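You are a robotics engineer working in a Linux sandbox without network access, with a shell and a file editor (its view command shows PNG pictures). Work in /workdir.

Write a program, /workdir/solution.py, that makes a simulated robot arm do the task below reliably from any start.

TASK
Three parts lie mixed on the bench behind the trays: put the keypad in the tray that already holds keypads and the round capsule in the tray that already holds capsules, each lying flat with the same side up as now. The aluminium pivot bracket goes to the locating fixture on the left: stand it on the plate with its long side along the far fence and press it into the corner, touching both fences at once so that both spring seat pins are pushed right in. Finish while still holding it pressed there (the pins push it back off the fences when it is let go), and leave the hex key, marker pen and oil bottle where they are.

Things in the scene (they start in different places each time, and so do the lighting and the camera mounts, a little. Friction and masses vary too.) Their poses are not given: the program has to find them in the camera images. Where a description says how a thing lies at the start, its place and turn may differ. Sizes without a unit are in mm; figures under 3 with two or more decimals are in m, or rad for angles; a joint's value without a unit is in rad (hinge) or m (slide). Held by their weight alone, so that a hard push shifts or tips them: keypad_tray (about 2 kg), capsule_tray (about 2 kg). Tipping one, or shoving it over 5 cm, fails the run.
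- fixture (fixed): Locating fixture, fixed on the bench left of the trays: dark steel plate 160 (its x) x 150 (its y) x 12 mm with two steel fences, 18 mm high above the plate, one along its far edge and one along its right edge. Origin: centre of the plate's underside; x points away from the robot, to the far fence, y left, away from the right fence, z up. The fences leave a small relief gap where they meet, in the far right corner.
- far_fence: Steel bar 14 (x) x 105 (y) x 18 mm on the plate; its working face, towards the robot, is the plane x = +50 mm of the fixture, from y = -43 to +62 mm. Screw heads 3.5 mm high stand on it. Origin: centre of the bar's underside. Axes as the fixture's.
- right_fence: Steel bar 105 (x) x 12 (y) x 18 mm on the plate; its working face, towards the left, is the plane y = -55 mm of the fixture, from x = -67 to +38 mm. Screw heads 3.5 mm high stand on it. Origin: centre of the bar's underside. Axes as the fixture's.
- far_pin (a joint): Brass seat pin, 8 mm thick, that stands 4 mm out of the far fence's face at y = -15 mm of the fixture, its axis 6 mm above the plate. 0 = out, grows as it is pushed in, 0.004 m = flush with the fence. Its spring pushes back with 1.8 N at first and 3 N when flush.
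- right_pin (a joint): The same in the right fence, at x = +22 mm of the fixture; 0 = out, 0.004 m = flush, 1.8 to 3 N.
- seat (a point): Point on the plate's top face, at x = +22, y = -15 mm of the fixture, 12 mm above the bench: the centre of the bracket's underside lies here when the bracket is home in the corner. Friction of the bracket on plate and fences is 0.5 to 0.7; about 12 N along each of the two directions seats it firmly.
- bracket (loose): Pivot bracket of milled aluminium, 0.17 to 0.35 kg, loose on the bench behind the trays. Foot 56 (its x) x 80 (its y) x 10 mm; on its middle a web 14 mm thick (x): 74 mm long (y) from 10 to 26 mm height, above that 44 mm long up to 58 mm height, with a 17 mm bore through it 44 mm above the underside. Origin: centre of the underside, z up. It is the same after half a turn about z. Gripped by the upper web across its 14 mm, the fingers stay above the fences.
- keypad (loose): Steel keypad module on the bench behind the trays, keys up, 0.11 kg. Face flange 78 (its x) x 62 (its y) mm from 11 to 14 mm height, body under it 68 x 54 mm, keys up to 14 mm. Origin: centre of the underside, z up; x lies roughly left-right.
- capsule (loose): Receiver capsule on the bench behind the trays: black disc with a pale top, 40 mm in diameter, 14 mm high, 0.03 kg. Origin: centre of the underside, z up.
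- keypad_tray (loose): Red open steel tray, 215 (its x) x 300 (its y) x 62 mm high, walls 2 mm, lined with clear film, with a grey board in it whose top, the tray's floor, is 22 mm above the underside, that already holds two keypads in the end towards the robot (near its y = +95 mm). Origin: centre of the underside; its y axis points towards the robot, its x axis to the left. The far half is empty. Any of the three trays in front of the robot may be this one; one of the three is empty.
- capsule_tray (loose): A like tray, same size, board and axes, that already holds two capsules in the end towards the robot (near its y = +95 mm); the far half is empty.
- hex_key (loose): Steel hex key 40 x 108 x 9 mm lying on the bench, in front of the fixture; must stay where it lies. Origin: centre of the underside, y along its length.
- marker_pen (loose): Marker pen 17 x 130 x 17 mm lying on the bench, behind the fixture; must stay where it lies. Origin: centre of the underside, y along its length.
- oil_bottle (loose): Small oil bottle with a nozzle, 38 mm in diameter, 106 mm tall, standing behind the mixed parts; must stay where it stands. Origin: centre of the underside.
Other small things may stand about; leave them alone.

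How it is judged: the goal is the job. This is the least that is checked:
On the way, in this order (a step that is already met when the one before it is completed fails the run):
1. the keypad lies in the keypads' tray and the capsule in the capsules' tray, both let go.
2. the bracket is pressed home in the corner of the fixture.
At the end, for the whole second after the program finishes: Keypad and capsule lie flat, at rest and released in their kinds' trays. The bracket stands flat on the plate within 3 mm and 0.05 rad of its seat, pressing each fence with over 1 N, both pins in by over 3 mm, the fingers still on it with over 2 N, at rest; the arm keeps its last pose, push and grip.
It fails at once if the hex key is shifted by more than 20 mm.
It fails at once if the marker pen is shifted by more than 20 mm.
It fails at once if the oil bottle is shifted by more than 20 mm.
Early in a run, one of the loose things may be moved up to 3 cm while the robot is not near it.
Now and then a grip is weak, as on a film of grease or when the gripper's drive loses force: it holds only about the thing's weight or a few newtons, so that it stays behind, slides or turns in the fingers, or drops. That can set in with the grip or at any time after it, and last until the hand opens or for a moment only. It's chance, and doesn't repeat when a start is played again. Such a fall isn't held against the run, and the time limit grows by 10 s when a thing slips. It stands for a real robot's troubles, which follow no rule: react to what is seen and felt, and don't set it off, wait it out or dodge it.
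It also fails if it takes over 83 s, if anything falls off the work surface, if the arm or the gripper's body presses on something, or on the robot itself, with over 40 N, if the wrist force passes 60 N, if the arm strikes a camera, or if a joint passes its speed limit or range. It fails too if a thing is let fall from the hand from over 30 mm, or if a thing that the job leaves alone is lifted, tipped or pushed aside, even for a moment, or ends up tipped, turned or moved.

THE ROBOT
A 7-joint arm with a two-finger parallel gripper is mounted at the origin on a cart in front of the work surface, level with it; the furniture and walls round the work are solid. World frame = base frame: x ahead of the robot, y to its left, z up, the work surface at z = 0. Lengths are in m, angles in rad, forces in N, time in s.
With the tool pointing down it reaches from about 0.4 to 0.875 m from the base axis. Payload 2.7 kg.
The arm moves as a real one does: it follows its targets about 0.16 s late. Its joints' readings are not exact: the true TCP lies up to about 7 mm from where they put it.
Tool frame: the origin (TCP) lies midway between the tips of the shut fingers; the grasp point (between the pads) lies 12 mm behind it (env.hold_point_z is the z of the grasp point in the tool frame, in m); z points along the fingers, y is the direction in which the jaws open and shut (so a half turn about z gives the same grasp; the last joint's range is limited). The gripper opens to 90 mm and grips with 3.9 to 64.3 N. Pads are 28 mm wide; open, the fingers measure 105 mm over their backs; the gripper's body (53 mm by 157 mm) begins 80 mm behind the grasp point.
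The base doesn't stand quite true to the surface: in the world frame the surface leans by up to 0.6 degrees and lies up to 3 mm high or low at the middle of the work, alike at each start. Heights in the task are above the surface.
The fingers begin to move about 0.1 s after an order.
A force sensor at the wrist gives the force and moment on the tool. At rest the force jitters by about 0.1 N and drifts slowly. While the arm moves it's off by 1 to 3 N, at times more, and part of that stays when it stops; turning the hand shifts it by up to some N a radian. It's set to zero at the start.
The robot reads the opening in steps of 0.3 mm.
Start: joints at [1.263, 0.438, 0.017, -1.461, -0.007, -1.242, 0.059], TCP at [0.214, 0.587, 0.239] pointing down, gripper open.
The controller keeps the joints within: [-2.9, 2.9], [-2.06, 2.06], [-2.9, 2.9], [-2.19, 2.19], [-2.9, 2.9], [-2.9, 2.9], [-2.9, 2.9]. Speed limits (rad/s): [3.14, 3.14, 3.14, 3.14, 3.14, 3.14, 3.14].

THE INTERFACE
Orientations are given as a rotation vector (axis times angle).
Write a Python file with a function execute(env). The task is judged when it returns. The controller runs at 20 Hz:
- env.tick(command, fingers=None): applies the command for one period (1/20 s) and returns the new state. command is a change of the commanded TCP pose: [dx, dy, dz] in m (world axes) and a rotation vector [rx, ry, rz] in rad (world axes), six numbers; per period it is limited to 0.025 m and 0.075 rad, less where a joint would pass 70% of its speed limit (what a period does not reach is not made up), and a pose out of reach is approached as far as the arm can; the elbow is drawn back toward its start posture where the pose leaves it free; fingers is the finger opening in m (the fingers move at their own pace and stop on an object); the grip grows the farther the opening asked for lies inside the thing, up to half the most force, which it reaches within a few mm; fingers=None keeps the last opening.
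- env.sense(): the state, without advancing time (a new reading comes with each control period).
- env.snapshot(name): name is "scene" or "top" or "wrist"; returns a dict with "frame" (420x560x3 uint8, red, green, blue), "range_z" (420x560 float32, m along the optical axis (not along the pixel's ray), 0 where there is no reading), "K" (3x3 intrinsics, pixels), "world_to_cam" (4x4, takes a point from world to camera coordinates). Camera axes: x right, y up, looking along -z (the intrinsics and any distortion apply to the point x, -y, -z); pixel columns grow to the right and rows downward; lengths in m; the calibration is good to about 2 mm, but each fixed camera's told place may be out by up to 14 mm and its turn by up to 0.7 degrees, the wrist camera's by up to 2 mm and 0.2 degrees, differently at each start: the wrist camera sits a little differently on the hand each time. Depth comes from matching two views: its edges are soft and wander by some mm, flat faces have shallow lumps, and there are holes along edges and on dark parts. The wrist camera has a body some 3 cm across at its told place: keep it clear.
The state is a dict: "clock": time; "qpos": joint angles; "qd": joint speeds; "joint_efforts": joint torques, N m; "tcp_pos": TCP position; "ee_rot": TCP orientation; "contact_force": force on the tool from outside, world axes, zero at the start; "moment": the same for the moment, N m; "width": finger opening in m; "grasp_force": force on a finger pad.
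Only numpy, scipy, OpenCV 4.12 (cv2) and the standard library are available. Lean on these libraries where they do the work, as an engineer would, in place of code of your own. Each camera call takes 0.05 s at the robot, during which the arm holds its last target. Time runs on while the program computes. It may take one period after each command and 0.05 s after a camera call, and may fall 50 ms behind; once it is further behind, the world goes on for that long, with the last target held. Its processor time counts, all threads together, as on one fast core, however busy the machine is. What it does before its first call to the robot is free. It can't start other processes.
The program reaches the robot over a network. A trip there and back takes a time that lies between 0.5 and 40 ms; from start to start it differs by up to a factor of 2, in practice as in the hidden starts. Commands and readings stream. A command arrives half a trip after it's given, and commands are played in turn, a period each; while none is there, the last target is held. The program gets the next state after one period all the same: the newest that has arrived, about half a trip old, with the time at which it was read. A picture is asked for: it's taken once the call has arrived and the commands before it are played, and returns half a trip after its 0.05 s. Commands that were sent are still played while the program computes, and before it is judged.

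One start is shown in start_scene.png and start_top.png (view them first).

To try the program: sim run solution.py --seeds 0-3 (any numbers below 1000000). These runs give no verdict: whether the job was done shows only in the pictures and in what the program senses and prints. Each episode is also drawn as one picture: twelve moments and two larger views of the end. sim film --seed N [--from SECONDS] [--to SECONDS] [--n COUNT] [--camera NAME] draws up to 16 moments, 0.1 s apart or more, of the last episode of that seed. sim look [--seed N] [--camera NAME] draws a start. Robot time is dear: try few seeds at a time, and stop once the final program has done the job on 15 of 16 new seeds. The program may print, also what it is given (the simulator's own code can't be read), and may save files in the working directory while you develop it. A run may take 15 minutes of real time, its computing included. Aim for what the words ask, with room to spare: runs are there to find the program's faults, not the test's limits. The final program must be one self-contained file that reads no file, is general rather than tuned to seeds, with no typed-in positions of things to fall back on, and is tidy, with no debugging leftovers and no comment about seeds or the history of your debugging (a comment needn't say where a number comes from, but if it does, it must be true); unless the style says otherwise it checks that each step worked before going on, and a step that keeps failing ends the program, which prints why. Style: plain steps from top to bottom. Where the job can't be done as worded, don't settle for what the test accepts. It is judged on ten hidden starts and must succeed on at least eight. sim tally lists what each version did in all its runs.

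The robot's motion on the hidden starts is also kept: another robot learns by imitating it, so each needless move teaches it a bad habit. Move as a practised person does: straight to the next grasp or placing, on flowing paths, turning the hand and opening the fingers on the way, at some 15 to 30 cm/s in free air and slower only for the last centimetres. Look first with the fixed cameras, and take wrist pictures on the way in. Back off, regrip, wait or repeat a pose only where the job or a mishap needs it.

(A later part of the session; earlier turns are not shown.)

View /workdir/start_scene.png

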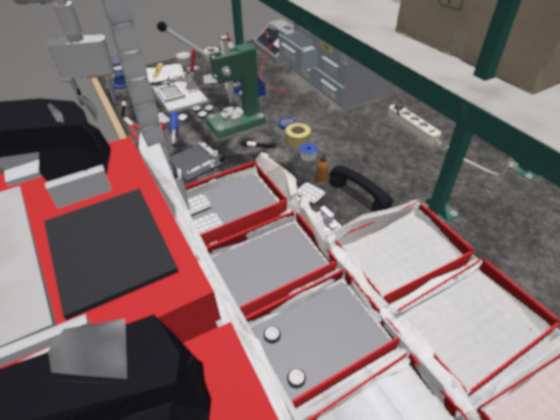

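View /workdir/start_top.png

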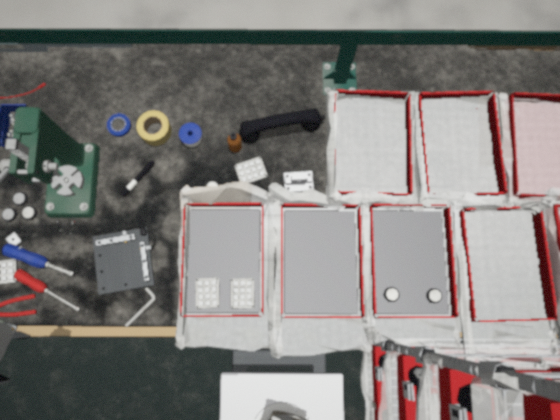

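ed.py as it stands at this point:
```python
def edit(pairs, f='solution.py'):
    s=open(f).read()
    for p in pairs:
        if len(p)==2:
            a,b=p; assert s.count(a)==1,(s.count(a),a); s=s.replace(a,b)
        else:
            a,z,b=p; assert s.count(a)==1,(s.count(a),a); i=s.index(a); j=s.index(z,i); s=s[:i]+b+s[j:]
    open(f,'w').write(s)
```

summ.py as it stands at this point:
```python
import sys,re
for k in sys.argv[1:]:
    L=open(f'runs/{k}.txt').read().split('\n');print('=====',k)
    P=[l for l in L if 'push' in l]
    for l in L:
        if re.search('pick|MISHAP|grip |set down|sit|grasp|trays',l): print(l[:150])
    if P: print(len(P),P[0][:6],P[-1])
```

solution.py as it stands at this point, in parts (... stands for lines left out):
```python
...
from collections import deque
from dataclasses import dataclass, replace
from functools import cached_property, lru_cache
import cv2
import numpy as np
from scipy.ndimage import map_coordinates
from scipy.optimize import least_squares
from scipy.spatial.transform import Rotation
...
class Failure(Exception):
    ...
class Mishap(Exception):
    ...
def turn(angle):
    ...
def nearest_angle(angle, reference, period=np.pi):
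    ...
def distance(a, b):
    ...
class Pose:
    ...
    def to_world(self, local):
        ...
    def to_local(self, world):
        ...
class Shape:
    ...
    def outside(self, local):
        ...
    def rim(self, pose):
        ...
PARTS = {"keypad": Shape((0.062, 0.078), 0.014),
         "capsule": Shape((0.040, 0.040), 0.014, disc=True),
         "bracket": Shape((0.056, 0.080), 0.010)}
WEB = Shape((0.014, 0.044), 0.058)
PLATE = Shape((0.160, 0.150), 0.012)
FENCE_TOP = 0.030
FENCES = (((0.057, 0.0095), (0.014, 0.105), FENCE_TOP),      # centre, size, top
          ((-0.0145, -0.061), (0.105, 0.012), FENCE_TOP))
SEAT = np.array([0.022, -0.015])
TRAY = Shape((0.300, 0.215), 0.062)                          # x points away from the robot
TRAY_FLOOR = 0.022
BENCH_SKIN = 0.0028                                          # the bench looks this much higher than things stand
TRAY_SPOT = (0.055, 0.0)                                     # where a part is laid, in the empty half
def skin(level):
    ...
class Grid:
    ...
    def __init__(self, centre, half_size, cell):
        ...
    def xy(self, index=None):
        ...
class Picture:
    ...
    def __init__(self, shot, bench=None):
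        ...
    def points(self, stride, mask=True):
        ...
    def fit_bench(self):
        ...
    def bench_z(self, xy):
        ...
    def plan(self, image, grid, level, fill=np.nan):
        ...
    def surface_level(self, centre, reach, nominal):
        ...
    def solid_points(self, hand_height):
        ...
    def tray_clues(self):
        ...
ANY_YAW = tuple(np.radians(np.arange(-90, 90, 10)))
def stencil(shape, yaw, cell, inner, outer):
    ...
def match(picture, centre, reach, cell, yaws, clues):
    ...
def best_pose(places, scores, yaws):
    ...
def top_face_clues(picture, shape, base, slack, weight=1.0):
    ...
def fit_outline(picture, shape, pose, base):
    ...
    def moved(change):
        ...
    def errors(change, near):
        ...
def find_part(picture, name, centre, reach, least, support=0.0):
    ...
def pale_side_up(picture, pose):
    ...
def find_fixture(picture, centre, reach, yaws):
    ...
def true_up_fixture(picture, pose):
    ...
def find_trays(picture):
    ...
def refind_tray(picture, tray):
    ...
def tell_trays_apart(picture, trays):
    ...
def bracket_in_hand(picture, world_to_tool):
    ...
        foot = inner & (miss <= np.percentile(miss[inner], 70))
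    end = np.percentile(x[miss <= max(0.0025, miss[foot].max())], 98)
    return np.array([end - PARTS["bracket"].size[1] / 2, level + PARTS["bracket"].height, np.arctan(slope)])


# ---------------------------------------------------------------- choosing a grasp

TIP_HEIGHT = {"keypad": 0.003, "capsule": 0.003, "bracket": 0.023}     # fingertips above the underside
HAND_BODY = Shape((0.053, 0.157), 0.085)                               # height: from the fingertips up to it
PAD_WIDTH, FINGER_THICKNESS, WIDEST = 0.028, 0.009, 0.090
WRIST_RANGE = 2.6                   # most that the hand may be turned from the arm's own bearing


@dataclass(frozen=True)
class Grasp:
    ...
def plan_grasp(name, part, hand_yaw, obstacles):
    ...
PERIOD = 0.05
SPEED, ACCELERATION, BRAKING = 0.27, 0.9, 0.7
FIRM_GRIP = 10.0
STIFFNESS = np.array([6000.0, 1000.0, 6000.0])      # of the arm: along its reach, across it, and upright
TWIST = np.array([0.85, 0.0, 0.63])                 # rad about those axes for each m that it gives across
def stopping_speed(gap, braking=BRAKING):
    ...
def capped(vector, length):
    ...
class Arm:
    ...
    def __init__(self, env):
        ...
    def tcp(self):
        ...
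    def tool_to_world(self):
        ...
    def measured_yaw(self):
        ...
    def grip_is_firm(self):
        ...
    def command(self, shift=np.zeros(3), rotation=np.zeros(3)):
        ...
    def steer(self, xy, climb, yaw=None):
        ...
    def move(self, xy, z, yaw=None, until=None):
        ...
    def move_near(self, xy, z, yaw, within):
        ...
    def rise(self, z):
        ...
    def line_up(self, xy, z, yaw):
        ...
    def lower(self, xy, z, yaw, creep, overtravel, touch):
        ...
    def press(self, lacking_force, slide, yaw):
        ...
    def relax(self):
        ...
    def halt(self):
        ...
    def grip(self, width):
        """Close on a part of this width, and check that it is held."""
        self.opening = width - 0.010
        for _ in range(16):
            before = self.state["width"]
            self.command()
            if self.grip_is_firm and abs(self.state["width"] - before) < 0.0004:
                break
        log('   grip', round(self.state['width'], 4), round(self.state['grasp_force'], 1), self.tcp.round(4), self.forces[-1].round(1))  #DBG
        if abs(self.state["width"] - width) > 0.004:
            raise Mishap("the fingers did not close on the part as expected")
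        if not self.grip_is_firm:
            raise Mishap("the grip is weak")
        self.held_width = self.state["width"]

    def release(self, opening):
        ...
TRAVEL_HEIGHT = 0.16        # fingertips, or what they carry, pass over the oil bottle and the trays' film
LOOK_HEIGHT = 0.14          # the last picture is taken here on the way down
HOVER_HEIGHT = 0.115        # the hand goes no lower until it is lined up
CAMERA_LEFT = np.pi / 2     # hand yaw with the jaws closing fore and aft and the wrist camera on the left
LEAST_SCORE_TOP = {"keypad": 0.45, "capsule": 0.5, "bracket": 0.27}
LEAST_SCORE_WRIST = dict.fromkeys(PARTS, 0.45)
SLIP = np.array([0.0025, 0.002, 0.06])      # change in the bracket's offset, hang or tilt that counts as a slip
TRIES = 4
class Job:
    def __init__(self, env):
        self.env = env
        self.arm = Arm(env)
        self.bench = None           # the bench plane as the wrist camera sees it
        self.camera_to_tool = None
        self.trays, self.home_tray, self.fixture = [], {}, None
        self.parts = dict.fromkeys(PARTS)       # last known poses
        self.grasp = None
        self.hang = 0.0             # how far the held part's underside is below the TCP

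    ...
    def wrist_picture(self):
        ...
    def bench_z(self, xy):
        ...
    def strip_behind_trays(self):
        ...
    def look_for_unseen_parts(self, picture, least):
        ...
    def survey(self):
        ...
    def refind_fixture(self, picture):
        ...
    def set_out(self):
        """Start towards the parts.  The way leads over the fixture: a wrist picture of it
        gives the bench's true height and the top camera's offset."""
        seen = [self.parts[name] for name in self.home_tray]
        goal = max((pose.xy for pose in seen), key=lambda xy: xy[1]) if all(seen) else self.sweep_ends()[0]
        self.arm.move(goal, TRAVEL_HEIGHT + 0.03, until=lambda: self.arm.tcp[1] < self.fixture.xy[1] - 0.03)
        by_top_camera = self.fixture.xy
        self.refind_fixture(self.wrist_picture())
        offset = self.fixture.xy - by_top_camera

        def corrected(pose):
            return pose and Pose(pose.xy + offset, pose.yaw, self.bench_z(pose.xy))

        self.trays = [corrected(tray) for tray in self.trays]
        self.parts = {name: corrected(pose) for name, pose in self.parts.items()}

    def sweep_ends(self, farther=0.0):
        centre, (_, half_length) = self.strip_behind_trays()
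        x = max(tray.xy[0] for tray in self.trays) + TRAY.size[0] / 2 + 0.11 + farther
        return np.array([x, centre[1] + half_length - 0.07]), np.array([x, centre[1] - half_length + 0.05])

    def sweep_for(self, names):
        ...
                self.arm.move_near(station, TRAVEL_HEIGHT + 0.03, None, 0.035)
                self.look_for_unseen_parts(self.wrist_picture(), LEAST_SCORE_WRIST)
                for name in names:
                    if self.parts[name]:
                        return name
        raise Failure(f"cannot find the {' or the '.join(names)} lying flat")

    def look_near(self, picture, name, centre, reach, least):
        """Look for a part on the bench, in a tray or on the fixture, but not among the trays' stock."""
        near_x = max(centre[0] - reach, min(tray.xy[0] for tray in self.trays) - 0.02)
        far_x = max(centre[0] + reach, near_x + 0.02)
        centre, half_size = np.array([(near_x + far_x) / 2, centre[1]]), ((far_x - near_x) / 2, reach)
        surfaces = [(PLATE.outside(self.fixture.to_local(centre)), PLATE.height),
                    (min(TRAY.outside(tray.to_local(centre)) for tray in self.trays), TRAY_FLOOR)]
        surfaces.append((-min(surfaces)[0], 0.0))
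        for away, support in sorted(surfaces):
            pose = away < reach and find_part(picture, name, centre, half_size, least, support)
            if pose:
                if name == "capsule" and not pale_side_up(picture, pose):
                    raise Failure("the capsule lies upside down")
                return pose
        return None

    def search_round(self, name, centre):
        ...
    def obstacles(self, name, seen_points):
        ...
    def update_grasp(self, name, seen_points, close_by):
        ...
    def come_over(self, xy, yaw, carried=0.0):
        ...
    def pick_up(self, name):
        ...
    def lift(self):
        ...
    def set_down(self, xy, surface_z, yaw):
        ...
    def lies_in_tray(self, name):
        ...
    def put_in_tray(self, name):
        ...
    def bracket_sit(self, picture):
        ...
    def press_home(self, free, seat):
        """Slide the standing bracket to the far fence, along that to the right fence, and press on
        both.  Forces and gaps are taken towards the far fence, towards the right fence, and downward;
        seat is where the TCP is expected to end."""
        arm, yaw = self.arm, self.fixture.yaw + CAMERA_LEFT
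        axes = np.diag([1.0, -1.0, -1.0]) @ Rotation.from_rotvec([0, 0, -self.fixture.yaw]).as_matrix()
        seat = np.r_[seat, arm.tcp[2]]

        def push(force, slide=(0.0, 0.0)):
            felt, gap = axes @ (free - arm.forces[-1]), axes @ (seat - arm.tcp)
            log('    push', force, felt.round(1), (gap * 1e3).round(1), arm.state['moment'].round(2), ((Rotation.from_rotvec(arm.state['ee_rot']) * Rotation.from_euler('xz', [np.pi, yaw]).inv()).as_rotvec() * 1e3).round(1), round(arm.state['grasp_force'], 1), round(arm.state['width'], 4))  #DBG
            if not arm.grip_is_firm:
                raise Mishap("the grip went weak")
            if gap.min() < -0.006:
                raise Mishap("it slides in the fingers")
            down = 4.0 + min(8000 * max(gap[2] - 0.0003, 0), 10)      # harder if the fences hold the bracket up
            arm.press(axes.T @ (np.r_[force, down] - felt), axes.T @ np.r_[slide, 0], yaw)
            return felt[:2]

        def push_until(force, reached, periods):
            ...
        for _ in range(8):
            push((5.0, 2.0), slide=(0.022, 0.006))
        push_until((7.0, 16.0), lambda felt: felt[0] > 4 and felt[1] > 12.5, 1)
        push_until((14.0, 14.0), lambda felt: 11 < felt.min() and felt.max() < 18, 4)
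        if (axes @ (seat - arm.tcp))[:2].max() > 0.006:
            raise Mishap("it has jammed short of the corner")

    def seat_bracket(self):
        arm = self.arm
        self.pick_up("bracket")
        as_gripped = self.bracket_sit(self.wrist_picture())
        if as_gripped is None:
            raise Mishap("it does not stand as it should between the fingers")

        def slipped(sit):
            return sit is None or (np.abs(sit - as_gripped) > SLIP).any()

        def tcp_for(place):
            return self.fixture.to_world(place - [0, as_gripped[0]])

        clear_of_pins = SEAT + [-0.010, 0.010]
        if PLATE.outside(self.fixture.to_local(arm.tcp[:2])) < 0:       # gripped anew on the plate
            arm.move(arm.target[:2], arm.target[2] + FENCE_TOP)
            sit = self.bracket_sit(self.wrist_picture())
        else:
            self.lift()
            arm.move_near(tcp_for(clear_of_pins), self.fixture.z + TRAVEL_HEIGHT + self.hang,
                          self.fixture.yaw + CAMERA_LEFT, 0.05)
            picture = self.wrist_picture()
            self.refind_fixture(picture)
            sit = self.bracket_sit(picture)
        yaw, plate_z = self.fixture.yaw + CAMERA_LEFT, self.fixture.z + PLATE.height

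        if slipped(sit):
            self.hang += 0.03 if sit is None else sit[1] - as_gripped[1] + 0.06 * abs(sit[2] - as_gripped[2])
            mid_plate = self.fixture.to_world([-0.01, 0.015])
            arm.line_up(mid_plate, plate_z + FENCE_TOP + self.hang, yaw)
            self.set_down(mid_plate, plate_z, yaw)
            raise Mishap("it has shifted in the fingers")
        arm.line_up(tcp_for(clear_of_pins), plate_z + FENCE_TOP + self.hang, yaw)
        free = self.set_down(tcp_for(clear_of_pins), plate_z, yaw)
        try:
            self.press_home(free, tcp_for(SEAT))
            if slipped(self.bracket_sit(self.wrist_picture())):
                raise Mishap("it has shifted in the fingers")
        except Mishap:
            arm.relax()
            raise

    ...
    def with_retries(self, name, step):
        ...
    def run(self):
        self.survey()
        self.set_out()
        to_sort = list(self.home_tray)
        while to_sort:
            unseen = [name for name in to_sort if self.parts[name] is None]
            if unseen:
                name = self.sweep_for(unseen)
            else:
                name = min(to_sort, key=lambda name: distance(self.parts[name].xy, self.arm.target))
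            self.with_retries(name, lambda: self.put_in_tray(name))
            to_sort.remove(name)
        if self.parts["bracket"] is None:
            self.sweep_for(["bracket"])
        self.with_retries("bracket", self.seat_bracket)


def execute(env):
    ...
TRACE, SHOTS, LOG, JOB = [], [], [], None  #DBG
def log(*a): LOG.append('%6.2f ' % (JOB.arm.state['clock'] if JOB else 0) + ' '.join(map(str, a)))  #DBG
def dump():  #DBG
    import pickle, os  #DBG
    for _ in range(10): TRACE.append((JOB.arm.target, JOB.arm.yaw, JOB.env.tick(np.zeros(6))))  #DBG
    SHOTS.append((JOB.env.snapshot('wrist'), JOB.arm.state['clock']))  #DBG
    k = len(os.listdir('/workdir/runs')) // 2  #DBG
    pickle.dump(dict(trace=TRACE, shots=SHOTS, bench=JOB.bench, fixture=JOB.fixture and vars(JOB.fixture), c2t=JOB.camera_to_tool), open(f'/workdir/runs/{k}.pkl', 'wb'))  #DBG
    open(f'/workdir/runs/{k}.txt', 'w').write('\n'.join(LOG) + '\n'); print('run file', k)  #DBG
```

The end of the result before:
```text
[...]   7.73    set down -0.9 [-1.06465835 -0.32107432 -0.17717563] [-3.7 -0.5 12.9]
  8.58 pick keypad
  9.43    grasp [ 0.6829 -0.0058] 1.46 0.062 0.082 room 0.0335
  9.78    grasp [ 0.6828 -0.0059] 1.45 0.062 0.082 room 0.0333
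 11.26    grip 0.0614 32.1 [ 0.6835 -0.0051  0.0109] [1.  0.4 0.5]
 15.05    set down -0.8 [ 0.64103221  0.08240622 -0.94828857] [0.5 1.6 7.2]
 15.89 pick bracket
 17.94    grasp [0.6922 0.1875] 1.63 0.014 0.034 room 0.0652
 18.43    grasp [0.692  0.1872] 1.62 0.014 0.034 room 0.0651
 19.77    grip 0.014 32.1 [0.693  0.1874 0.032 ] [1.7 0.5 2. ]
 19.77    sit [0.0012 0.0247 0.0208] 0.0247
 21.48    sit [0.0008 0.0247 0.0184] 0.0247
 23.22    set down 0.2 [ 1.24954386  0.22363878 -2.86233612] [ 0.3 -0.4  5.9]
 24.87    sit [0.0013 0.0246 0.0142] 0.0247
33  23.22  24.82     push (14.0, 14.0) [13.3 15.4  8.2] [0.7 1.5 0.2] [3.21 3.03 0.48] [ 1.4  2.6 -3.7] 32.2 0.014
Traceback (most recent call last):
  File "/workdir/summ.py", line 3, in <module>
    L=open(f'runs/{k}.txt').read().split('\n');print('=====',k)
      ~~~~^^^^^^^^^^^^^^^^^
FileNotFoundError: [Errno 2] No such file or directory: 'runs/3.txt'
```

```bash
cd /workdir; sed -i "s|k = len(os.listdir('/workdir/runs')) // 2|k = os.urandom(4).hex()|" solution.py; cat > go.sh <<'E'
#!/bin/bash
sim run ${2:-solution.py} --seeds $1 > out.txt 2>&1
awk '/^seed [0-9]+:/{s=$2;sub(":","",s)} /run file/{system("mv runs/"$3".txt runs/s"s".txt; mv runs/"$3".pkl runs/s"s".pkl")}' out.txt
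grep -v -e 'run file' -e 'printed:' -e drawn out.txt | sed 's/(forces smoothed.*limit)//'
E
chmod +x go.sh; grep push runs/1.txt | awk 'NR%2==0'; grep -v push runs/1.txt | sed -n '8,50p'; grep push runs/0.txt | awk 'NR%2==0'; python3 tr.py 2 4.2 5.0 1; python3 tr.py 1
```

View /workdir/sh.png

View /workdir/pics/film_44_2.png

```text
 22.51     push (5.0, 2.0) [ 1.  -1.6  9.2] [ 9.1 10.5 -0. ] [0.04 0.26 0.03] [-0.  -2.1  0.7] 32.1 0.014
 22.61     push (5.0, 2.0) [0.6 0.1 6.8] [ 9.1 10.5 -0. ] [0.4  0.07 0.01] [ 0.4 -2.   0.9] 32.1 0.014
 22.71     push (5.0, 2.0) [0.7 1.1 6.1] [ 8.9 10.2 -0. ] [0.52 0.03 0.  ] [ 0.5 -1.9  2.8] 32.1 0.014
 22.81     push (5.0, 2.0) [1.6 0.9 6.4] [ 7.8  9.7 -0. ] [0.5  0.22 0.04] [ 0.1 -1.9  4.5] 32.1 0.014
 22.91     push (7.0, 16.0) [3.5 0.8 6.1] [4.7 8.1 0. ] [0.61 0.59 0.03] [-1.9 -0.8  2.9] 32.1 0.014
 23.01     push (7.0, 16.0) [10.3  2.7  7.8] [1.9 6.8 0.1] [1.4  2.06 0.28] [-2.4  0.9  0.4] 32.2 0.014
 23.11     push (7.0, 16.0) [12.3  4.   8.9] [1.8 6.6 0.1] [1.74 2.34 0.34] [-1.2  3.3 -0.8] 32.2 0.014
 23.21     push (7.0, 16.0) [13.4  4.6  9.9] [1.8 6.6 0.1] [1.87 2.58 0.33] [-0.9  3.7 -0.2] 32.2 0.014
 23.31     push (7.0, 16.0) [15.7  5.2 10. ] [1.8 6.3 0.1] [2.11 3.07 0.36] [-0.7  4.1 -0.5] 32.2 0.014
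 23.41     push (7.0, 16.0) [17.3  5.8 10.1] [1.7 6.2 0.1] [2.29 3.41 0.4 ] [-0.5  4.4 -1.1] 32.2 0.014
 23.51     push (7.0, 16.0) [18.4  5.7 10.5] [1.7 6.  0.1] [2.37 3.62 0.43] [-0.2  4.7 -1.6] 32.2 0.014
 23.61     push (7.0, 16.0) [18.2  6.2 13.3] [ 1.7  5.7 -0. ] [2.49 3.53 0.42] [-0.3  5.  -2. ] 32.2 0.014
 23.71     push (7.0, 16.0) [19.3  7.7 18.3] [ 1.8  5.3 -0.1] [2.85 3.58 0.43] [-0.7  5.2 -2.3] 32.2 0.014
 23.81     push (7.0, 16.0) [16.7  8.  13.8] [ 1.8  4.8 -0.1] [2.87 3.04 0.48] [-0.5  4.9 -3.2] 32.2 0.014
 23.91     push (7.0, 16.0) [14.1  7.6 11. ] [ 1.8  3.7 -0.1] [2.63 2.55 0.46] [-1.   4.3 -3.8] 32.2 0.014
 24.01     push (7.0, 16.0) [12.1  7.2  8.1] [ 1.9  2.7 -0.1] [2.45 2.24 0.42] [-1.5  3.5 -4.2] 32.2 0.014
 24.11     push (7.0, 16.0) [11.   7.4  7.2] [ 1.9  1.8 -0. ] [2.34 2.06 0.38] [-2.1  2.8 -4.2] 32.2 0.014
 24.21     push (7.0, 16.0) [10.4  8.7  5.3] [ 1.9  1.5 -0. ] [2.61 1.95 0.34] [-1.6  1.7 -3.9] 32.2 0.014
 24.31     push (7.0, 16.0) [10.4 10.2  3.8] [ 1.9  1.5 -0. ] [2.88 1.94 0.28] [-0.8  0.6 -3.3] 32.2 0.014
 24.41     push (7.0, 16.0) [ 9.8 11.   3.1] [ 1.9  1.5 -0.1] [2.97 1.79 0.25] [-0.1 -0.4 -2.6] 32.2 0.014
 24.51     push (7.0, 16.0) [ 9.7 12.1  2.3] [ 1.9  1.4 -0.1] [3.13 1.78 0.25] [ 0.8 -0.9 -2.5] 32.2 0.014
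 24.61     push (7.0, 16.0) [ 9.5 12.6  2.1] [ 1.9  1.4 -0.1] [3.26 1.72 0.24] [ 1.3 -1.3 -2.1] 32.2 0.014
 24.71     push (14.0, 14.0) [ 9.5 12.8  2.1] [ 1.9  1.4 -0.1] [3.34 1.67 0.22] [ 1.6 -1.6 -1.7] 32.2 0.014
 24.81     push (14.0, 14.0) [ 9.8 13.6  2.2] [ 1.9  1.4 -0.1] [3.46 1.74 0.21] [ 1.8 -1.7 -1.5] 32.2 0.014
 24.91     push (14.0, 14.0) [10.4 14.6  1.9] [ 1.9  1.4 -0.1] [3.73 1.84 0.21] [ 2.  -1.6 -1.4] 32.2 0.014
 25.01     push (14.0, 14.0) [11.  15.6  1.9] [ 1.9  1.4 -0.1] [3.98 1.96 0.2 ] [ 2.2 -1.6 -1.2] 32.2 0.014
 25.11     push (14.0, 14.0) [11.4 16.2  1.6] [ 1.9  1.3 -0.1] [4.17 2.03 0.19] [ 2.3 -1.5 -1. ] 32.2 0.014
 25.21     push (14.0, 14.0) [11.9 16.8  1.8] [ 1.8  1.3 -0.1] [4.32 2.11 0.18] [ 2.4 -1.5 -0.9] 32.2 0.014
  1.69    fixture score 0.78
  1.69      -> [0.465  0.4266] -0.1746 -0.1833 0.0075 5029
  2.52   picture [0.654 0.279 0.199]
  2.52    find keypad support 0.0 score 0.78 [0.648 0.24 ]
  2.52      -> [0.6436 0.2371] -0.027 0.007
  2.52    find capsule support 0.0 score 0.26 [0.741 0.183]
  2.52 pick keypad
  3.21   picture [0.678 0.227 0.166]
  3.21    find keypad support 0.0 score 0.79 [0.65 0.24]
  3.21      -> [0.6445 0.2378] -0.033 0.0066
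  3.21    tray score 0.43 [0.414 0.185] [ 0. -4.]
  3.21    grasp [0.6445 0.2378] 1.54 0.062 0.082 room 0.03
  4.54    grip 0.0614 32.1 [0.6449 0.2386 0.0111] [0.8 0.6 0.9]
  6.04   picture [0.499 0.193 0.165]
  6.04    tray score 0.65 [0.418 0.181] [ 4. -4.]
  7.58    set down -1.1 [-0.14587543  0.40629129 -0.93378066] [-2.1  1.7 11.9]
  7.83   picture [0.474 0.179 0.032]
  7.83    find keypad support 0.022 score 0.64 [0.479 0.184]
  7.83      -> [0.4747 0.1801] -0.043 0.0271
  9.36   picture [0.636 0.22  0.193]
  9.36    find capsule support 0.0 score 0.29 [0.74  0.161]
  9.84   picture [0.713 0.218 0.192]
  9.84    find capsule support 0.0 score 0.48 [0.647 0.101]
  9.84      -> [0.6453 0.0971] -0.0 0.0063
  9.84 pick capsule
 10.18   picture [0.715 0.171 0.184]
 10.18    find capsule support 0.0 score 0.42 [0.648 0.097]
 10.18      -> [0.6447 0.0977] 0.0 0.0062
 10.18    grasp [0.6447 0.0977] 1.54 0.04 0.06 room 0.0318
 10.56   picture [0.667 0.122 0.167]
 10.56    find capsule support 0.0 score 0.45 [0.648 0.098]
 10.56      -> [0.6436 0.0959] 0.0 0.0059
 10.56    tray score 0.58 [0.414 0.189] [-4.  8.]
 10.56    tray score 0.01 [ 0.426 -0.077] [ 0. -8.]
 10.56    grasp [0.6436 0.0959] 1.54 0.04 0.06 room 0.0339
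 11.89    grip 0.039 32.2 [0.6441 0.0962 0.0105] [0.4 0.4 1.2]
 13.54   picture [ 0.507 -0.043  0.164]
 13.54    tray score 0.69 [ 0.43  -0.077] [ 4. -8.]
 15.07    set down -1.1 [ 0.06086583  0.37460721 -0.28569192] [-1.3  1.7 11.9]
 15.32   picture [ 0.485 -0.077  0.031]
 15.32    find capsule support 0.022 score 0.74 [ 0.485 -0.074]
 15.32      -> [ 0.4861 -0.0744] -0.0 0.0257
 15.91 pick bracket
 23.12     push (5.0, 2.0) [1.9 0.4 9.1] [ 9.2 10.3 -0. ] [-0.04  0.1  -0.03] [ 0.  -1.7  0.6] 32.1 0.014
 23.23     push (5.0, 2.0) [-0.   1.2  6.3] [ 9.3 10.2 -0. ] [ 0.22 -0.18 -0.01] [ 0.2 -1.8  1. ] 32.1 0.014
 23.32     push (5.0, 2.0) [2.7 0.7 9.6] [ 8.9  9.7 -0. ] [-0.04  0.18 -0.02] [ 0.6 -1.6  1.4] 32.1 0.014
 23.43     push (5.0, 2.0) [1.5 0.4 7.8] [ 7.1  9.4 -0. ] [-0.01  0.13 -0.02] [ 0.1 -2.1  2.4] 32.1 0.014
 23.52     push (7.0, 16.0) [1.4 0.1 6.9] [5.2 9.4 0. ] [ 0.02  0.11 -0.02] [-0.7 -2.   3.7] 32.1 0.014
 23.62     push (7.0, 16.0) [1.7 0.6 7.8] [3.2 9.3 0. ] [ 0.2   0.31 -0.01] [-1.2 -2.1  4.7] 32.1 0.014
 23.73     push (7.0, 16.0) [3.8 1.5 7.2] [2.3 8.2 0. ] [ 0.36  0.54 -0.  ] [-2.1 -1.4  3.7] 32.1 0.014
 23.82     push (7.0, 16.0) [2.9 2.4 6.9] [1.  5.8 0. ] [ 0.83  0.76 -0.01] [-3.6 -2.4  1.5] 32.1 0.014
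 23.93     push (7.0, 16.0) [3.7 3.9 6.4] [0.1 4.1 0. ] [ 1.01  0.87 -0.01] [-4.1 -2.9 -0.5] 32.1 0.014
 24.02     push (7.0, 16.0) [5.8 8.2 7.6] [-0.7  2.   0. ] [1.8  1.55 0.16] [-5.1 -3.  -2.2] 32.2 0.014
 24.12     push (7.0, 16.0) [ 8.6 10.3  8.4] [-0.8  2.   0. ] [2.12 2.17 0.19] [-3.8 -2.  -2.5] 32.2 0.014
 24.23     push (7.0, 16.0) [ 9.7 13.1  8.3] [-0.8  1.9  0.1] [2.51 2.5  0.18] [-2.8 -1.4 -2.3] 32.2 0.014
 24.32     push (14.0, 14.0) [ 9.4 14.8  7.5] [-0.8  1.9  0.1] [2.84 2.55 0.13] [-2.1 -1.  -1.9] 32.2 0.014
 24.43     push (14.0, 14.0) [ 9.4 15.8  6.4] [-0.8  1.9  0.1] [3.03 2.58 0.11] [-1.4 -0.7 -1.6] 32.1 0.014
 24.52     push (14.0, 14.0) [ 9.8 16.2  5.4] [-0.8  1.9  0.1] [3.09 2.72 0.09] [-0.9 -0.4 -1.5] 32.2 0.014
 24.62     push (14.0, 14.0) [ 9.9 16.8  5.2] [-0.8  1.9  0.2] [3.23 2.75 0.11] [-0.5  0.1 -1.4] 32.2 0.014
 24.73     push (14.0, 14.0) [10.7 16.9  6.6] [-0.8  1.9  0.2] [3.22 2.94 0.11] [-0.6  1.  -1.4] 32.2 0.014
 24.82     push (14.0, 14.0) [11.3 17.   6.8] [-0.9  1.9  0.2] [3.2  3.05 0.13] [-0.4  1.7 -1.5] 32.2 0.014
 24.93     push (14.0, 14.0) [11.7 17.1  6.7] [-0.9  1.9  0.2] [3.2  3.14 0.14] [-0.3  2.3 -1.6] 32.2 0.014
4.24 [685.3  82.2  16.8] [-1.1 -0.5 -7. ] rot [ 1.5 -1.7 -2.2] [-1.5  0.2  0.2] [ 0.    0.05 -0.02] 0.0599 0.0
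4.29 [685.1  82.2  14.5] [-0.9 -0.5 -4.7] rot [ 1.2 -1.4 -1.7] [-1.3  0.  -0.2] [-0.    0.06 -0.03] 0.0599 0.0
4.34 [684.9  82.2  12.9] [-0.7 -0.5 -3.1] rot [ 1.  -1.  -1.4] [-0.8  0.1  0.1] [-0.02  0.04 -0.03] 0.0599 0.0
4.39 [684.8  82.2  12.1] [-0.6 -0.4 -2.3] rot [ 0.8 -0.8 -1.1] [-1.5 -0.1 -0.2] [-0.01  0.06 -0.03] 0.0567 0.0
4.44 [684.8  82.2  11.6] [-0.6 -0.4 -1.9] rot [ 0.7 -0.8 -0.9] [-1.2 -0.2  0.1] [-0.01  0.05 -0.03] 0.0518 0.0
4.49 [684.7  82.2  11.3] [-0.6 -0.4 -1.5] rot [ 0.5 -0.7 -0.7] [-1.3 -0.5  0.1] [-0.01  0.04 -0.04] 0.046 0.0
4.54 [684.6  82.1  10.9] [-0.5 -0.4 -1.2] rot [ 0.4 -0.4 -0.6] [-0.8 -0.4  0. ] [-0.02  0.04 -0.03] 0.0402 0.0
4.59 [684.7  82.1  10.9] [-0.5 -0.4 -1.1] rot [ 0.2 -0.3 -0.4] [-2.4 -0.4  6.8] [ 0.04  0.34 -0.03] 0.039 32.2
4.64 [684.9  82.1  10.8] [-0.7 -0.3 -1.1] rot [-0.1 -0.3 -0.2] [-3.4 -0.1 10.8] [ 0.08  0.49 -0.04] 0.039 32.2
4.69 [685.   82.   10.8] [-0.9 -0.3  1.2] rot [-0.3 -0.3 -0.1] [-3.7 -0.  14.3] [ 0.12  0.63 -0.03] 0.039 32.2
4.74 [685.2  82.   10.8] [-1.  -0.2  5.7] rot [-0.6 -0.3 -0.1] [-4.5  0.6 17.9] [ 0.17  0.78 -0.04] 0.039 32.2
4.79 [685.3  81.9  10.8] [-1.2 -0.2 12.5] rot [-0.8 -0.3 -0. ] [-4.8  0.5 20.9] [ 0.2   0.9  -0.03] 0.039 32.2
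4.84 [685.5  81.9  10.9] [-1.3 -0.1 21.4] rot [-0.8 -0.5 -0.1] [-2.2 -0.6  6.1] [-0.03  0.33 -0.03] 0.039 32.2
4.89 [685.4  82.1  11.3] [-1.3 -0.3 32.2] rot [-0.4 -0.6 -0.4] [-0.5 -0.6 -1.5] [-0.02 -0.02 -0.04] 0.039 32.1
4.94 [683.7  82.   13.8] [ 0.4 -0.3 43.2] rot [-0.7  3.9 -0.4] [-0.4 -0.5 -1.4] [-0.01  0.02 -0.03] 0.039 32.2
4.99 [681.4  81.7  19.3] [ 2.8  0.  51.2] rot [-1.4  9.2 -0.3] [-1.3 -0.7 -2.4] [-0.    0.04 -0.03] 0.039 32.1
gaps [(1.7, 0.15), (2.85, 0.14), (3.24, 0.15), (6.14, 0.14), (7.98, 0.15), (9.43, 0.14), (9.78, 0.23), (13.51, 0.14), (15.3, 0.14), (17.94, 0.28), (18.43, 0.25), (19.77, 0.15), (21.48, 0.14), (24.87, 0.15)]
gaps [(1.69, 0.13), (2.52, 0.13), (3.21, 0.13), (6.04, 0.13), (7.83, 0.13), (9.36, 0.13), (9.84, 0.13), (10.18, 0.13), (10.56, 0.13), (13.54, 0.13), (15.32, 0.13), (16.71, 0.12), (17.03, 0.12), (18.26, 0.12), (20.78, 0.12), (25.26, 0.12)]
```

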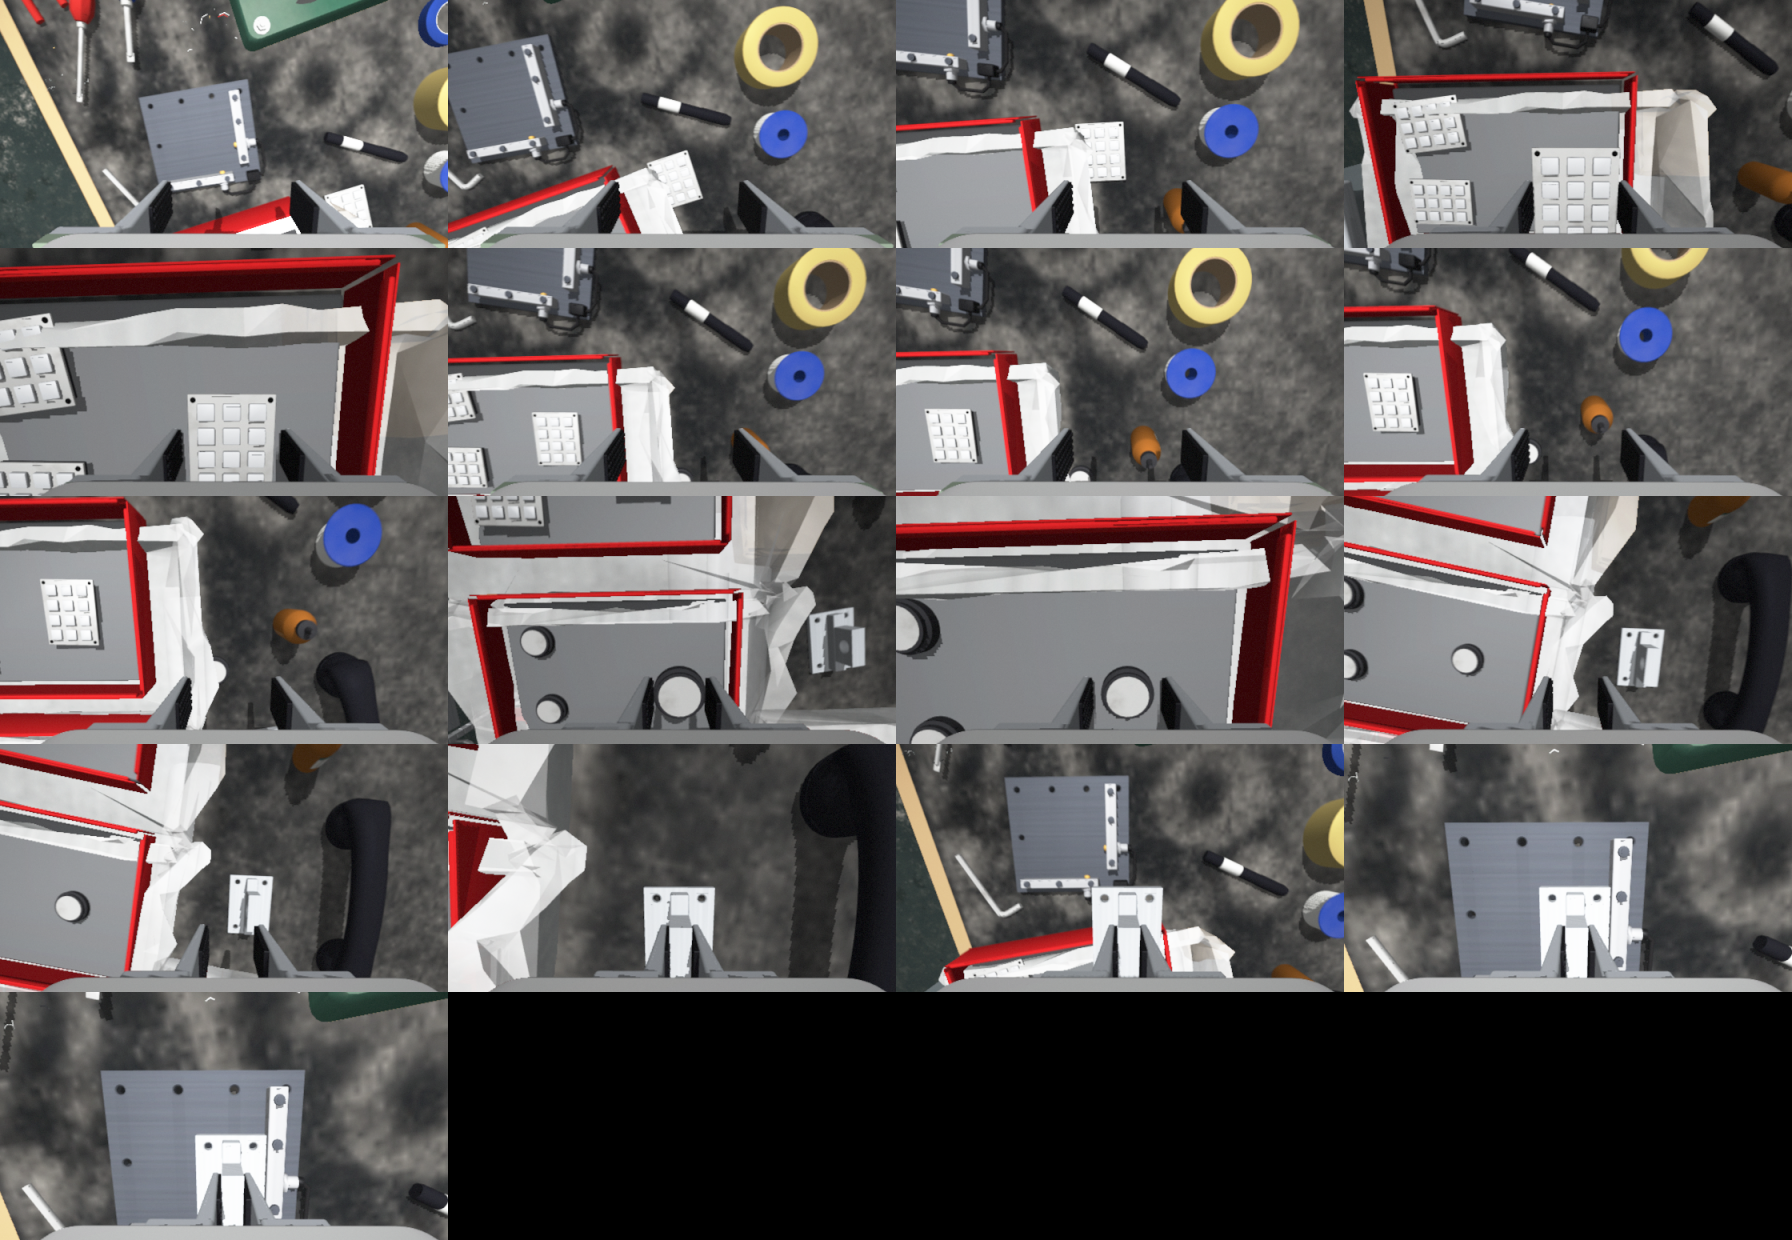

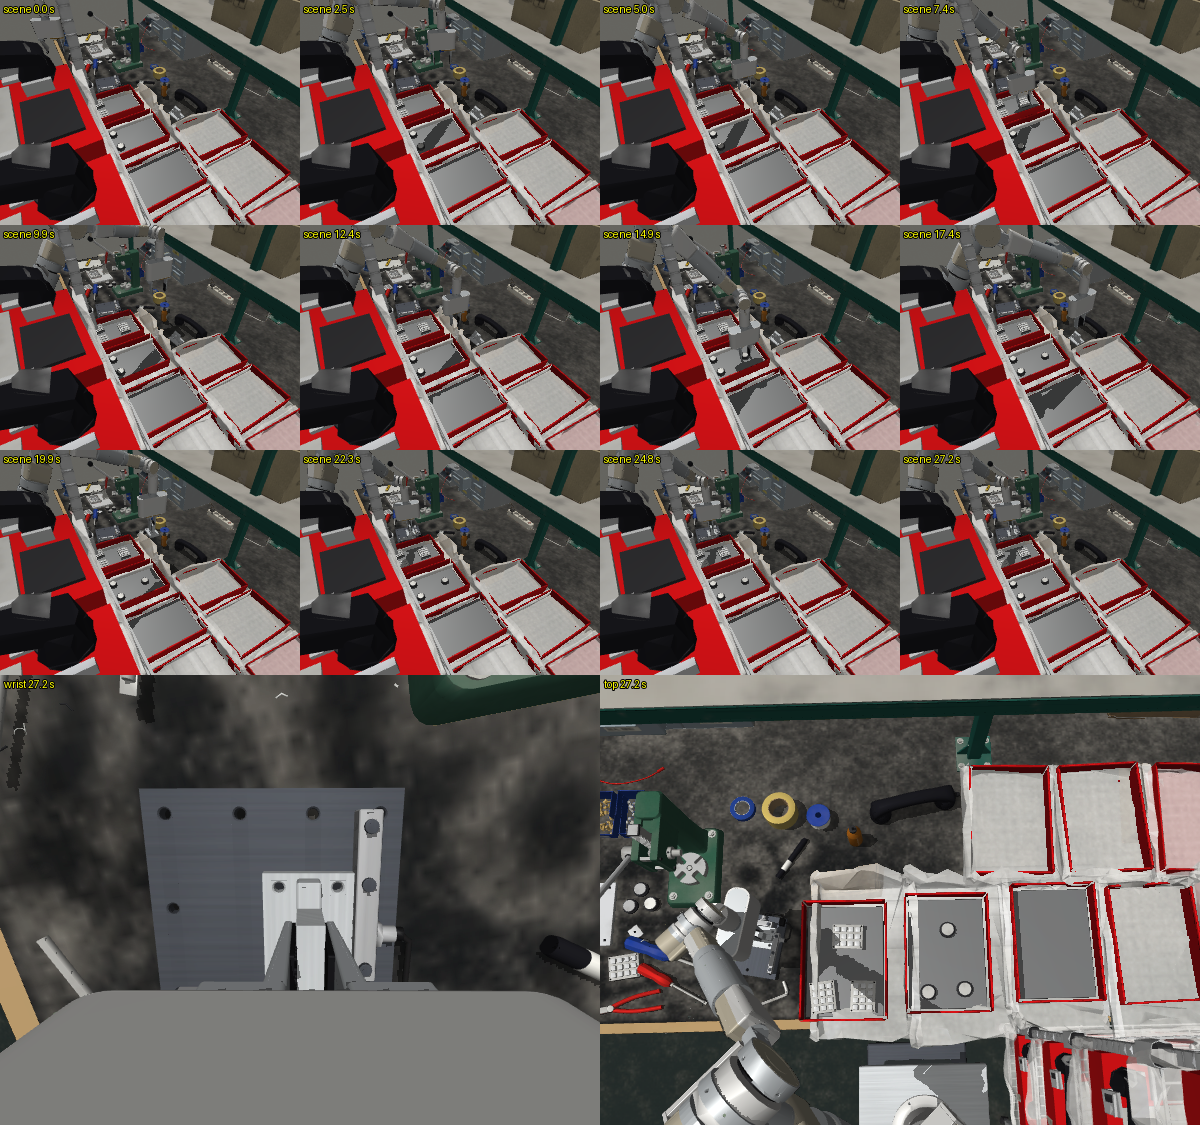

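```bash
cd /workdir; python3 - <<'E'
from ed import edit
edit([
('''        def push(force, slide=(0.0, 0.0)):''','''    def seat_bracket''','''        def push_until(force, reached, slide_axis=None, periods=1):
            streak = 0
            for _ in range(80):
                felt, gap = axes @ (free - arm.forces[-1]), axes @ (seat - arm.tcp)
                log('    push', force, felt.round(1), (gap * 1e3).round(1), arm.state['moment'].round(2), ((Rotation.from_rotvec(arm.state['ee_rot']) * Rotation.from_euler('xz', [np.pi, yaw]).inv()).as_rotvec() * 1e3).round(1), round(arm.state['grasp_force'], 1), round(arm.state['width'], 4))  #DBG
                if not arm.grip_is_firm:
                    raise Mishap("the grip went weak")
                if gap.min() < -0.005:
                    raise Mishap("it slides in the fingers")
                streak = streak + 1 if reached(*felt[:2]) else 0
                if streak == periods:
                    return gap
                down = 4.0 + np.clip(8000 * (gap[2] - 0.0003), 0, 10)    # harder if the fences hold it up
                lacking, slide = np.r_[force, down] - felt, np.zeros(3)
                if slide_axis is not None:
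                    to_go = np.clip(gap[slide_axis] / 0.005 - 0.8, 0, 1)     # 1 while far from the fence, 0 near it
                    slide[slide_axis] = 0.018 * to_go
                    lacking[slide_axis] *= 1 - 0.7 * to_go
                arm.press(axes.T @ lacking, axes.T @ slide, yaw)
            raise Mishap("the push does not build up")

        # A fence counts as reached only at a push that its pin and friction could not hold.
        push_until((11.0, 1.0), lambda far, right: far - 0.7 * right > 6, slide_axis=0)
        push_until((6.0, 16.0), lambda far, right: far > 4 and right - 0.7 * far > 7, slide_axis=1)
        gap = push_until((14.0, 13.0), lambda far, right: 11 < far < 18 and 11 < right < 18, periods=3)
        if gap[:2].max() > 0.005:
            raise Mishap("it has jammed short of the corner")

'''),
('''        self.opening = width - 0.010
''','''        self.opening = width - 0.010
        self.command(np.array([0, 0, 0.0012]))      # the lagging arm would go on to press the part down
'''),
('{"keypad": 0.003, "capsule": 0.003,','{"keypad": 0.0025, "capsule": 0.0025,'),
('''    def sweep_ends''','''    def look_near''','''    def lookouts(self):
        """Places above the strip to look from: first those beside no known part, then all, farther out."""
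        centre, (_, half_length) = self.strip_behind_trays()
        x = max(tray.xy[0] for tray in self.trays) + TRAY.size[0] / 2 + 0.11
        row = centre[1] + np.linspace(half_length - 0.07, 0.05 - half_length, 5)
        taken = self.cleared + [pose.xy[1] for pose in self.parts.values() if pose and pose.xy[0] > x - 0.11]
        return ([np.array([x, y]) for y in row if all(abs(y - other) > 0.05 for other in taken)]
                + [np.array([x + 0.07, y]) for y in row[::-1]])

    def sweep_for(self, names):
        """Fly along behind the trays, whose film hides parts from the fixed
        cameras, until one of these parts is seen, and return its name."""
        for lookout in self.lookouts():
            self.arm.move_near(lookout, TRAVEL_HEIGHT + 0.03, None, 0.025)
            self.look_for_unseen_parts(self.wrist_picture(), LEAST_SCORE_WRIST)
            for name in names:
                if self.parts[name]:
                    return name
        raise Failure(f"cannot find the {' or the '.join(names)} lying flat")

'''),
('self.sweep_ends()[0]','self.lookouts()[0]'),
('''        self.grasp = None
''','''        self.cleared = []           # y of the places in the strip that parts were taken from
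        self.grasp = None
'''),
('''            self.with_retries(name, lambda: self.put_in_tray(name))
''','''            taken_from = self.parts[name].xy[1]
            self.with_retries(name, lambda: self.put_in_tray(name))
            self.cleared.append(taken_from)
'''),
])
E
cat > prof.py <<'E'
from solution import *
import pickle,time
D=pickle.load(open('runs/2.pkl','rb'));sh=D['shots'][10][0];c=np.array([.692,.187]);T=Pose(np.array([.444,.138]))
def tm(n,f):
    f();t=time.process_time()
    for _ in range(10): r=f()
    print(n,round((time.process_time()-t)*100,1));return r
P=tm('pic',lambda:Picture(sh,D['bench']))
b=tm('bracket',lambda:find_part(P,'bracket',c,.045,.3))
tm('bracket nofit',lambda:find_part(P,'bracket',c,.045,3))
tm('bracket big',lambda:find_part(P,'bracket',c,(.09,.22),3))
tm('keypad',lambda:find_part(P,'keypad',c,.045,3))
tm('trayclue',lambda:Picture(sh,D['bench']).tray_clues)
tm('tray',lambda:refind_tray(P,T))
S=tm('solid',lambda:P.solid_points(.15))
tm('plan',lambda:plan_grasp('capsule',b,1.5,S))
P=Picture(D['shots'][0][0]);f=Pose(**D['fixture'])
tm('fix',lambda:find_fixture(P,f.xy,.04,f.yaw+np.radians([-4,0,4])));tm('true',lambda:true_up_fixture(P,f))
E
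OMP_NUM_THREADS=1 OPENBLAS_NUM_THREADS=1 python3 prof.py; python3 prof.py | paste -s; rm runs/0.* runs/1.*; ./go.sh 5-10; python3 summ.py s{5..10} | grep -v -e grasp -e sit
```

```text
pic 2.9
bracket 180.0
bracket nofit 134.9
bracket big 27.6
keypad 115.9
trayclue 5.2
tray 10.4
solid 2.9
plan 1.3
fix 57.9
true 13.9
pic 3.3	bracket 169.7	bracket nofit 166.2	bracket big 42.3	keypad 179.8	trayclue 10.0	tray 17.9	solid 6.3	plan 3.6	fix 54.6	true 11.7
seed 5: ran (31.16 s, 0.27 s of it while the program computed)
  peaks : {'wrist_N': 20.79, 'joint_speed': 0.36}
    keypad: the part slipped out of the fingers; trying again
    Done: keypad and capsule are in their trays, the bracket is held pressed home.
seed 6: ran (38.88 s, 0.33 s of it while the program computed)
  peaks : {'wrist_N': 24.78, 'joint_speed': 0.36}
    bracket: it has shifted in the fingers; trying again
    Done: keypad and capsule are in their trays, the bracket is held pressed home.
seed 7: ran (30.07 s, 0.14 s of it while the program computed)
  peaks : {'wrist_N': 24.15, 'joint_speed': 0.5}
    Done: keypad and capsule are in their trays, the bracket is held pressed home.
seed 8: ran (29.6 s, 0.19 s of it while the program computed)
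  peaks : {'wrist_N': 23.67, 'joint_speed': 0.35}
    Done: keypad and capsule are in their trays, the bracket is held pressed home.
seed 9: ran (27.87 s)
  peaks : {'wrist_N': 25.08, 'joint_speed': 0.3}
    Done: keypad and capsule are in their trays, the bracket is held pressed home.
seed 10: ran (27.77 s)
  peaks : {'wrist_N': 22.56, 'joint_speed': 0.26}
    Done: keypad and capsule are in their trays, the bracket is held pressed home.
6 run
===== s5
  0.00 trays [array([0.456, 0.156]), array([ 0.438, -0.096]), array([ 0.438, -0.342])] {'keypad': 2, 'capsule': 0}
  1.80 pick capsule
  5.01    grip 0.039 32.2 [0.6964 0.1673 0.0112] [-1.1 -2.1  1.9]
  8.04    set down -0.8 [-1.71177391 -2.22858902 -0.46608451] [-3.2 -1.5 11.9]
  8.88 pick keypad
 11.20    grip 0.0614 32.1 [0.6931 0.092  0.0104] [-2.  -1.3  3.1]
 11.60 MISHAP keypad the part slipped out of the fingers
 12.15 pick keypad
 13.93    grip 0.0614 32.1 [0.684  0.0901 0.0106] [-1.2 -1.3  0.9]
 17.97    set down -0.0 [-1.52299115 -1.51150275 -1.37195908] [-2.   0.4  6.8]
 18.80 pick bracket
 21.75    grip 0.014 32.1 [ 0.6881 -0.0389  0.0302] [-1.2 -1.1  1.7]
 25.88    set down 0.3 [-0.25050604 -0.41730213 -2.1625743 ] [-1.6 -1.4  5.4]
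69  25.88  29.18     push (14.0, 13.0) [11.8 16.2  2.1] [ 1.5  1.3 -0.1] [4.   2.3  0.35] [ 2.8 -0.2 -0.8] 32.2 0.014
===== s6
  0.00 trays [array([0.456, 0.144]), array([ 0.45 , -0.108]), array([ 0.444, -0.348])] {'keypad': 2, 'capsule': 0}
  2.07 pick keypad
  5.51    grip 0.0774 32.1 [0.6828 0.212  0.0114] [-2.  -4.1 20.3]
 10.00    set down -0.5 [ 2.23847054 -4.52756673 -1.00260131] [ 0.7 -2.   8.5]
 10.85 pick capsule
 14.39    grip 0.039 32.2 [0.7086 0.1101 0.0122] [ 2.6 -3.4  1.9]
 17.48    set down -0.9 [ 1.97677047 -3.32401065 -0.12571149] [ 1.1 -2.6 11.9]
 18.33 pick bracket
 20.99    grip 0.014 32.2 [ 0.6946 -0.0506  0.0303] [-3.5 -6.4 12.4]
 25.23    set down -0.9 [-0.92320106  0.27416664 -1.92463365] [-2.4  0.   4.5]
 29.27 MISHAP bracket it has shifted in the fingers
 29.97 pick bracket
 31.69    grip 0.014 32.1 [0.544  0.3691 0.0458] [-2.9  0.9  0.7]
 33.33    set down 0.3 [-1.3686326   0.57041636 -2.23784014] [-3.3 -0.2  6.7]
147  25.23  36.83     push (14.0, 13.0) [12.9 15.3 -0.9] [1.3 2.3 0.7] [3.99 2.87 0.06] [ 2.1  1.1 -1.9] 32.2 0.014
===== s7
  0.00 trays [array([0.45 , 0.156]), array([ 0.45, -0.09]), array([ 0.438, -0.342])] {'keypad': 2, 'capsule': 1}
  1.70 pick keypad
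  5.96    grip 0.0774 32.1 [0.6873 0.079  0.0103] [-5.4 -1.4 22.7]
 10.00    set down -0.9 [-0.89295856 -3.04682517 -0.83347107] [-1.7 -0.8  7.7]
 10.83 pick capsule
 13.81    grip 0.039 32.2 [ 0.7131 -0.0392  0.0107] [-0.7 -2.8  0.9]
 17.04    set down -1.8 [-0.52484275 -3.02437801 -0.42669847] [-2.7 -2.1 12.7]
 17.88 pick bracket
 20.86    grip 0.014 32.1 [0.6974 0.2465 0.032 ] [-7.  -2.4 11.5]
 25.23    set down 0.6 [-0.68453386  0.35646769 -1.87623076] [-2.1 -1.   8.8]
60  25.23  28.07     push (14.0, 13.0) [12.7 13.8 -5.6] [-0.3 -0.2  0.8] [ 3.81  2.74 -0.04] [ 2.4 -1.9 -1.4] 32.2 0.014
===== s8
  0.00 trays [array([0.414, 0.15 ]), array([ 0.444, -0.108]), array([ 0.438, -0.348])] {'keypad': 0, 'capsule': 2}
  2.01 pick capsule
  4.18    grip 0.039 32.2 [0.6716 0.2458 0.0111] [-1.3  0.3  5.6]
  8.83    set down -0.8 [-0.05014596  0.53830981 -0.17002047] [-1.6  2.8  9.3]
  9.68 pick keypad
 14.12    grip 0.0774 32.1 [0.6905 0.0806 0.01  ] [-4.4  8.1 13.6]
 17.31    set down -0.8 [-1.53315126  6.97098193 -0.78735888] [-3.8  6.7 11.2]
 18.16 pick bracket
 20.95    grip 0.014 32.1 [ 0.7089 -0.06    0.0289] [ 1.2 10.5  9.5]
 25.18    set down 0.8 [ 2.54873277 -0.42505355 -2.14123749] [ 1.  -1.9  9.4]
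51  25.18  27.58     push (14.0, 13.0) [14.3 13.2  4.9] [0.  1.6 0.2] [ 2.64  3.61 -0.07] [ 1.1 -0.2 -1.2] 32.2 0.014
===== s9
  0.00 trays [array([0.468, 0.162]), array([ 0.444, -0.084]), array([ 0.456, -0.336])] {'keypad': 2, 'capsule': 1}
  1.70 pick keypad
  4.29    grip 0.0614 32.1 [0.6616 0.0896 0.0107] [-1.   1.5  3.2]
  8.12    set down 1.3 [-0.05229512  0.99581221 -1.5353268 ] [-0.7  2.4  6.5]
  8.95 pick capsule
 11.87    grip 0.039 32.2 [ 0.6824 -0.0531  0.0101] [-0.4  0.6 -0.5]
 14.89    set down -0.2 [ 0.19065353  0.64820003 -0.46427541] [-1.5  4.4 14.2]
 15.72 pick bracket
 18.63    grip 0.014 32.1 [0.6748 0.2308 0.0323] [-0.7  0.7  0.7]
 21.74    set down 0.0 [-0.32490356  1.04415759 -2.20874022] [-1.9  0.3  6.7]
86  21.74  25.89     push (14.0, 13.0) [13.7 13.9  1.7] [1.6 0.6 0.5] [3.05 3.59 0.08] [ 0.4  0.9 -1.4] 32.2 0.014
===== s10
  0.00 trays [array([0.45 , 0.156]), array([ 0.444, -0.09 ]), array([ 0.42 , -0.342])] {'keypad': 2, 'capsule': 1}
  1.60 pick capsule
  4.25    grip 0.039 32.2 [0.6649 0.226  0.01  ] [-1.6  0.8  8.6]
  7.94    set down -0.6 [ 0.19384601  0.59675628 -0.21250312] [-2.   1.7 12.7]
  8.78 pick keypad
 11.39    grip 0.0614 32.1 [0.6919 0.0837 0.0102] [ 0.3 -0.5  1.6]
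 15.18    set down 3.5 [ 0.02999962 -0.51429343 -1.69920044] [-0.9  0.7 11.4]
 16.01 pick bracket
 18.82    grip 0.014 32.1 [ 0.6521 -0.0437  0.0301] [ 0.2 -1.4 -0.6]
 22.99    set down 0.1 [-0.07345418 -0.61812512 -3.21238199] [-1.6 -1.5  5.5]
59  22.99  25.79     push (14.0, 13.0) [11.9 17.3  4.3] [-0.7  1.   0.2] [4.16 2.1  0.26] [ 3.9 -0.9 -1.9] 32.2 0.014
```

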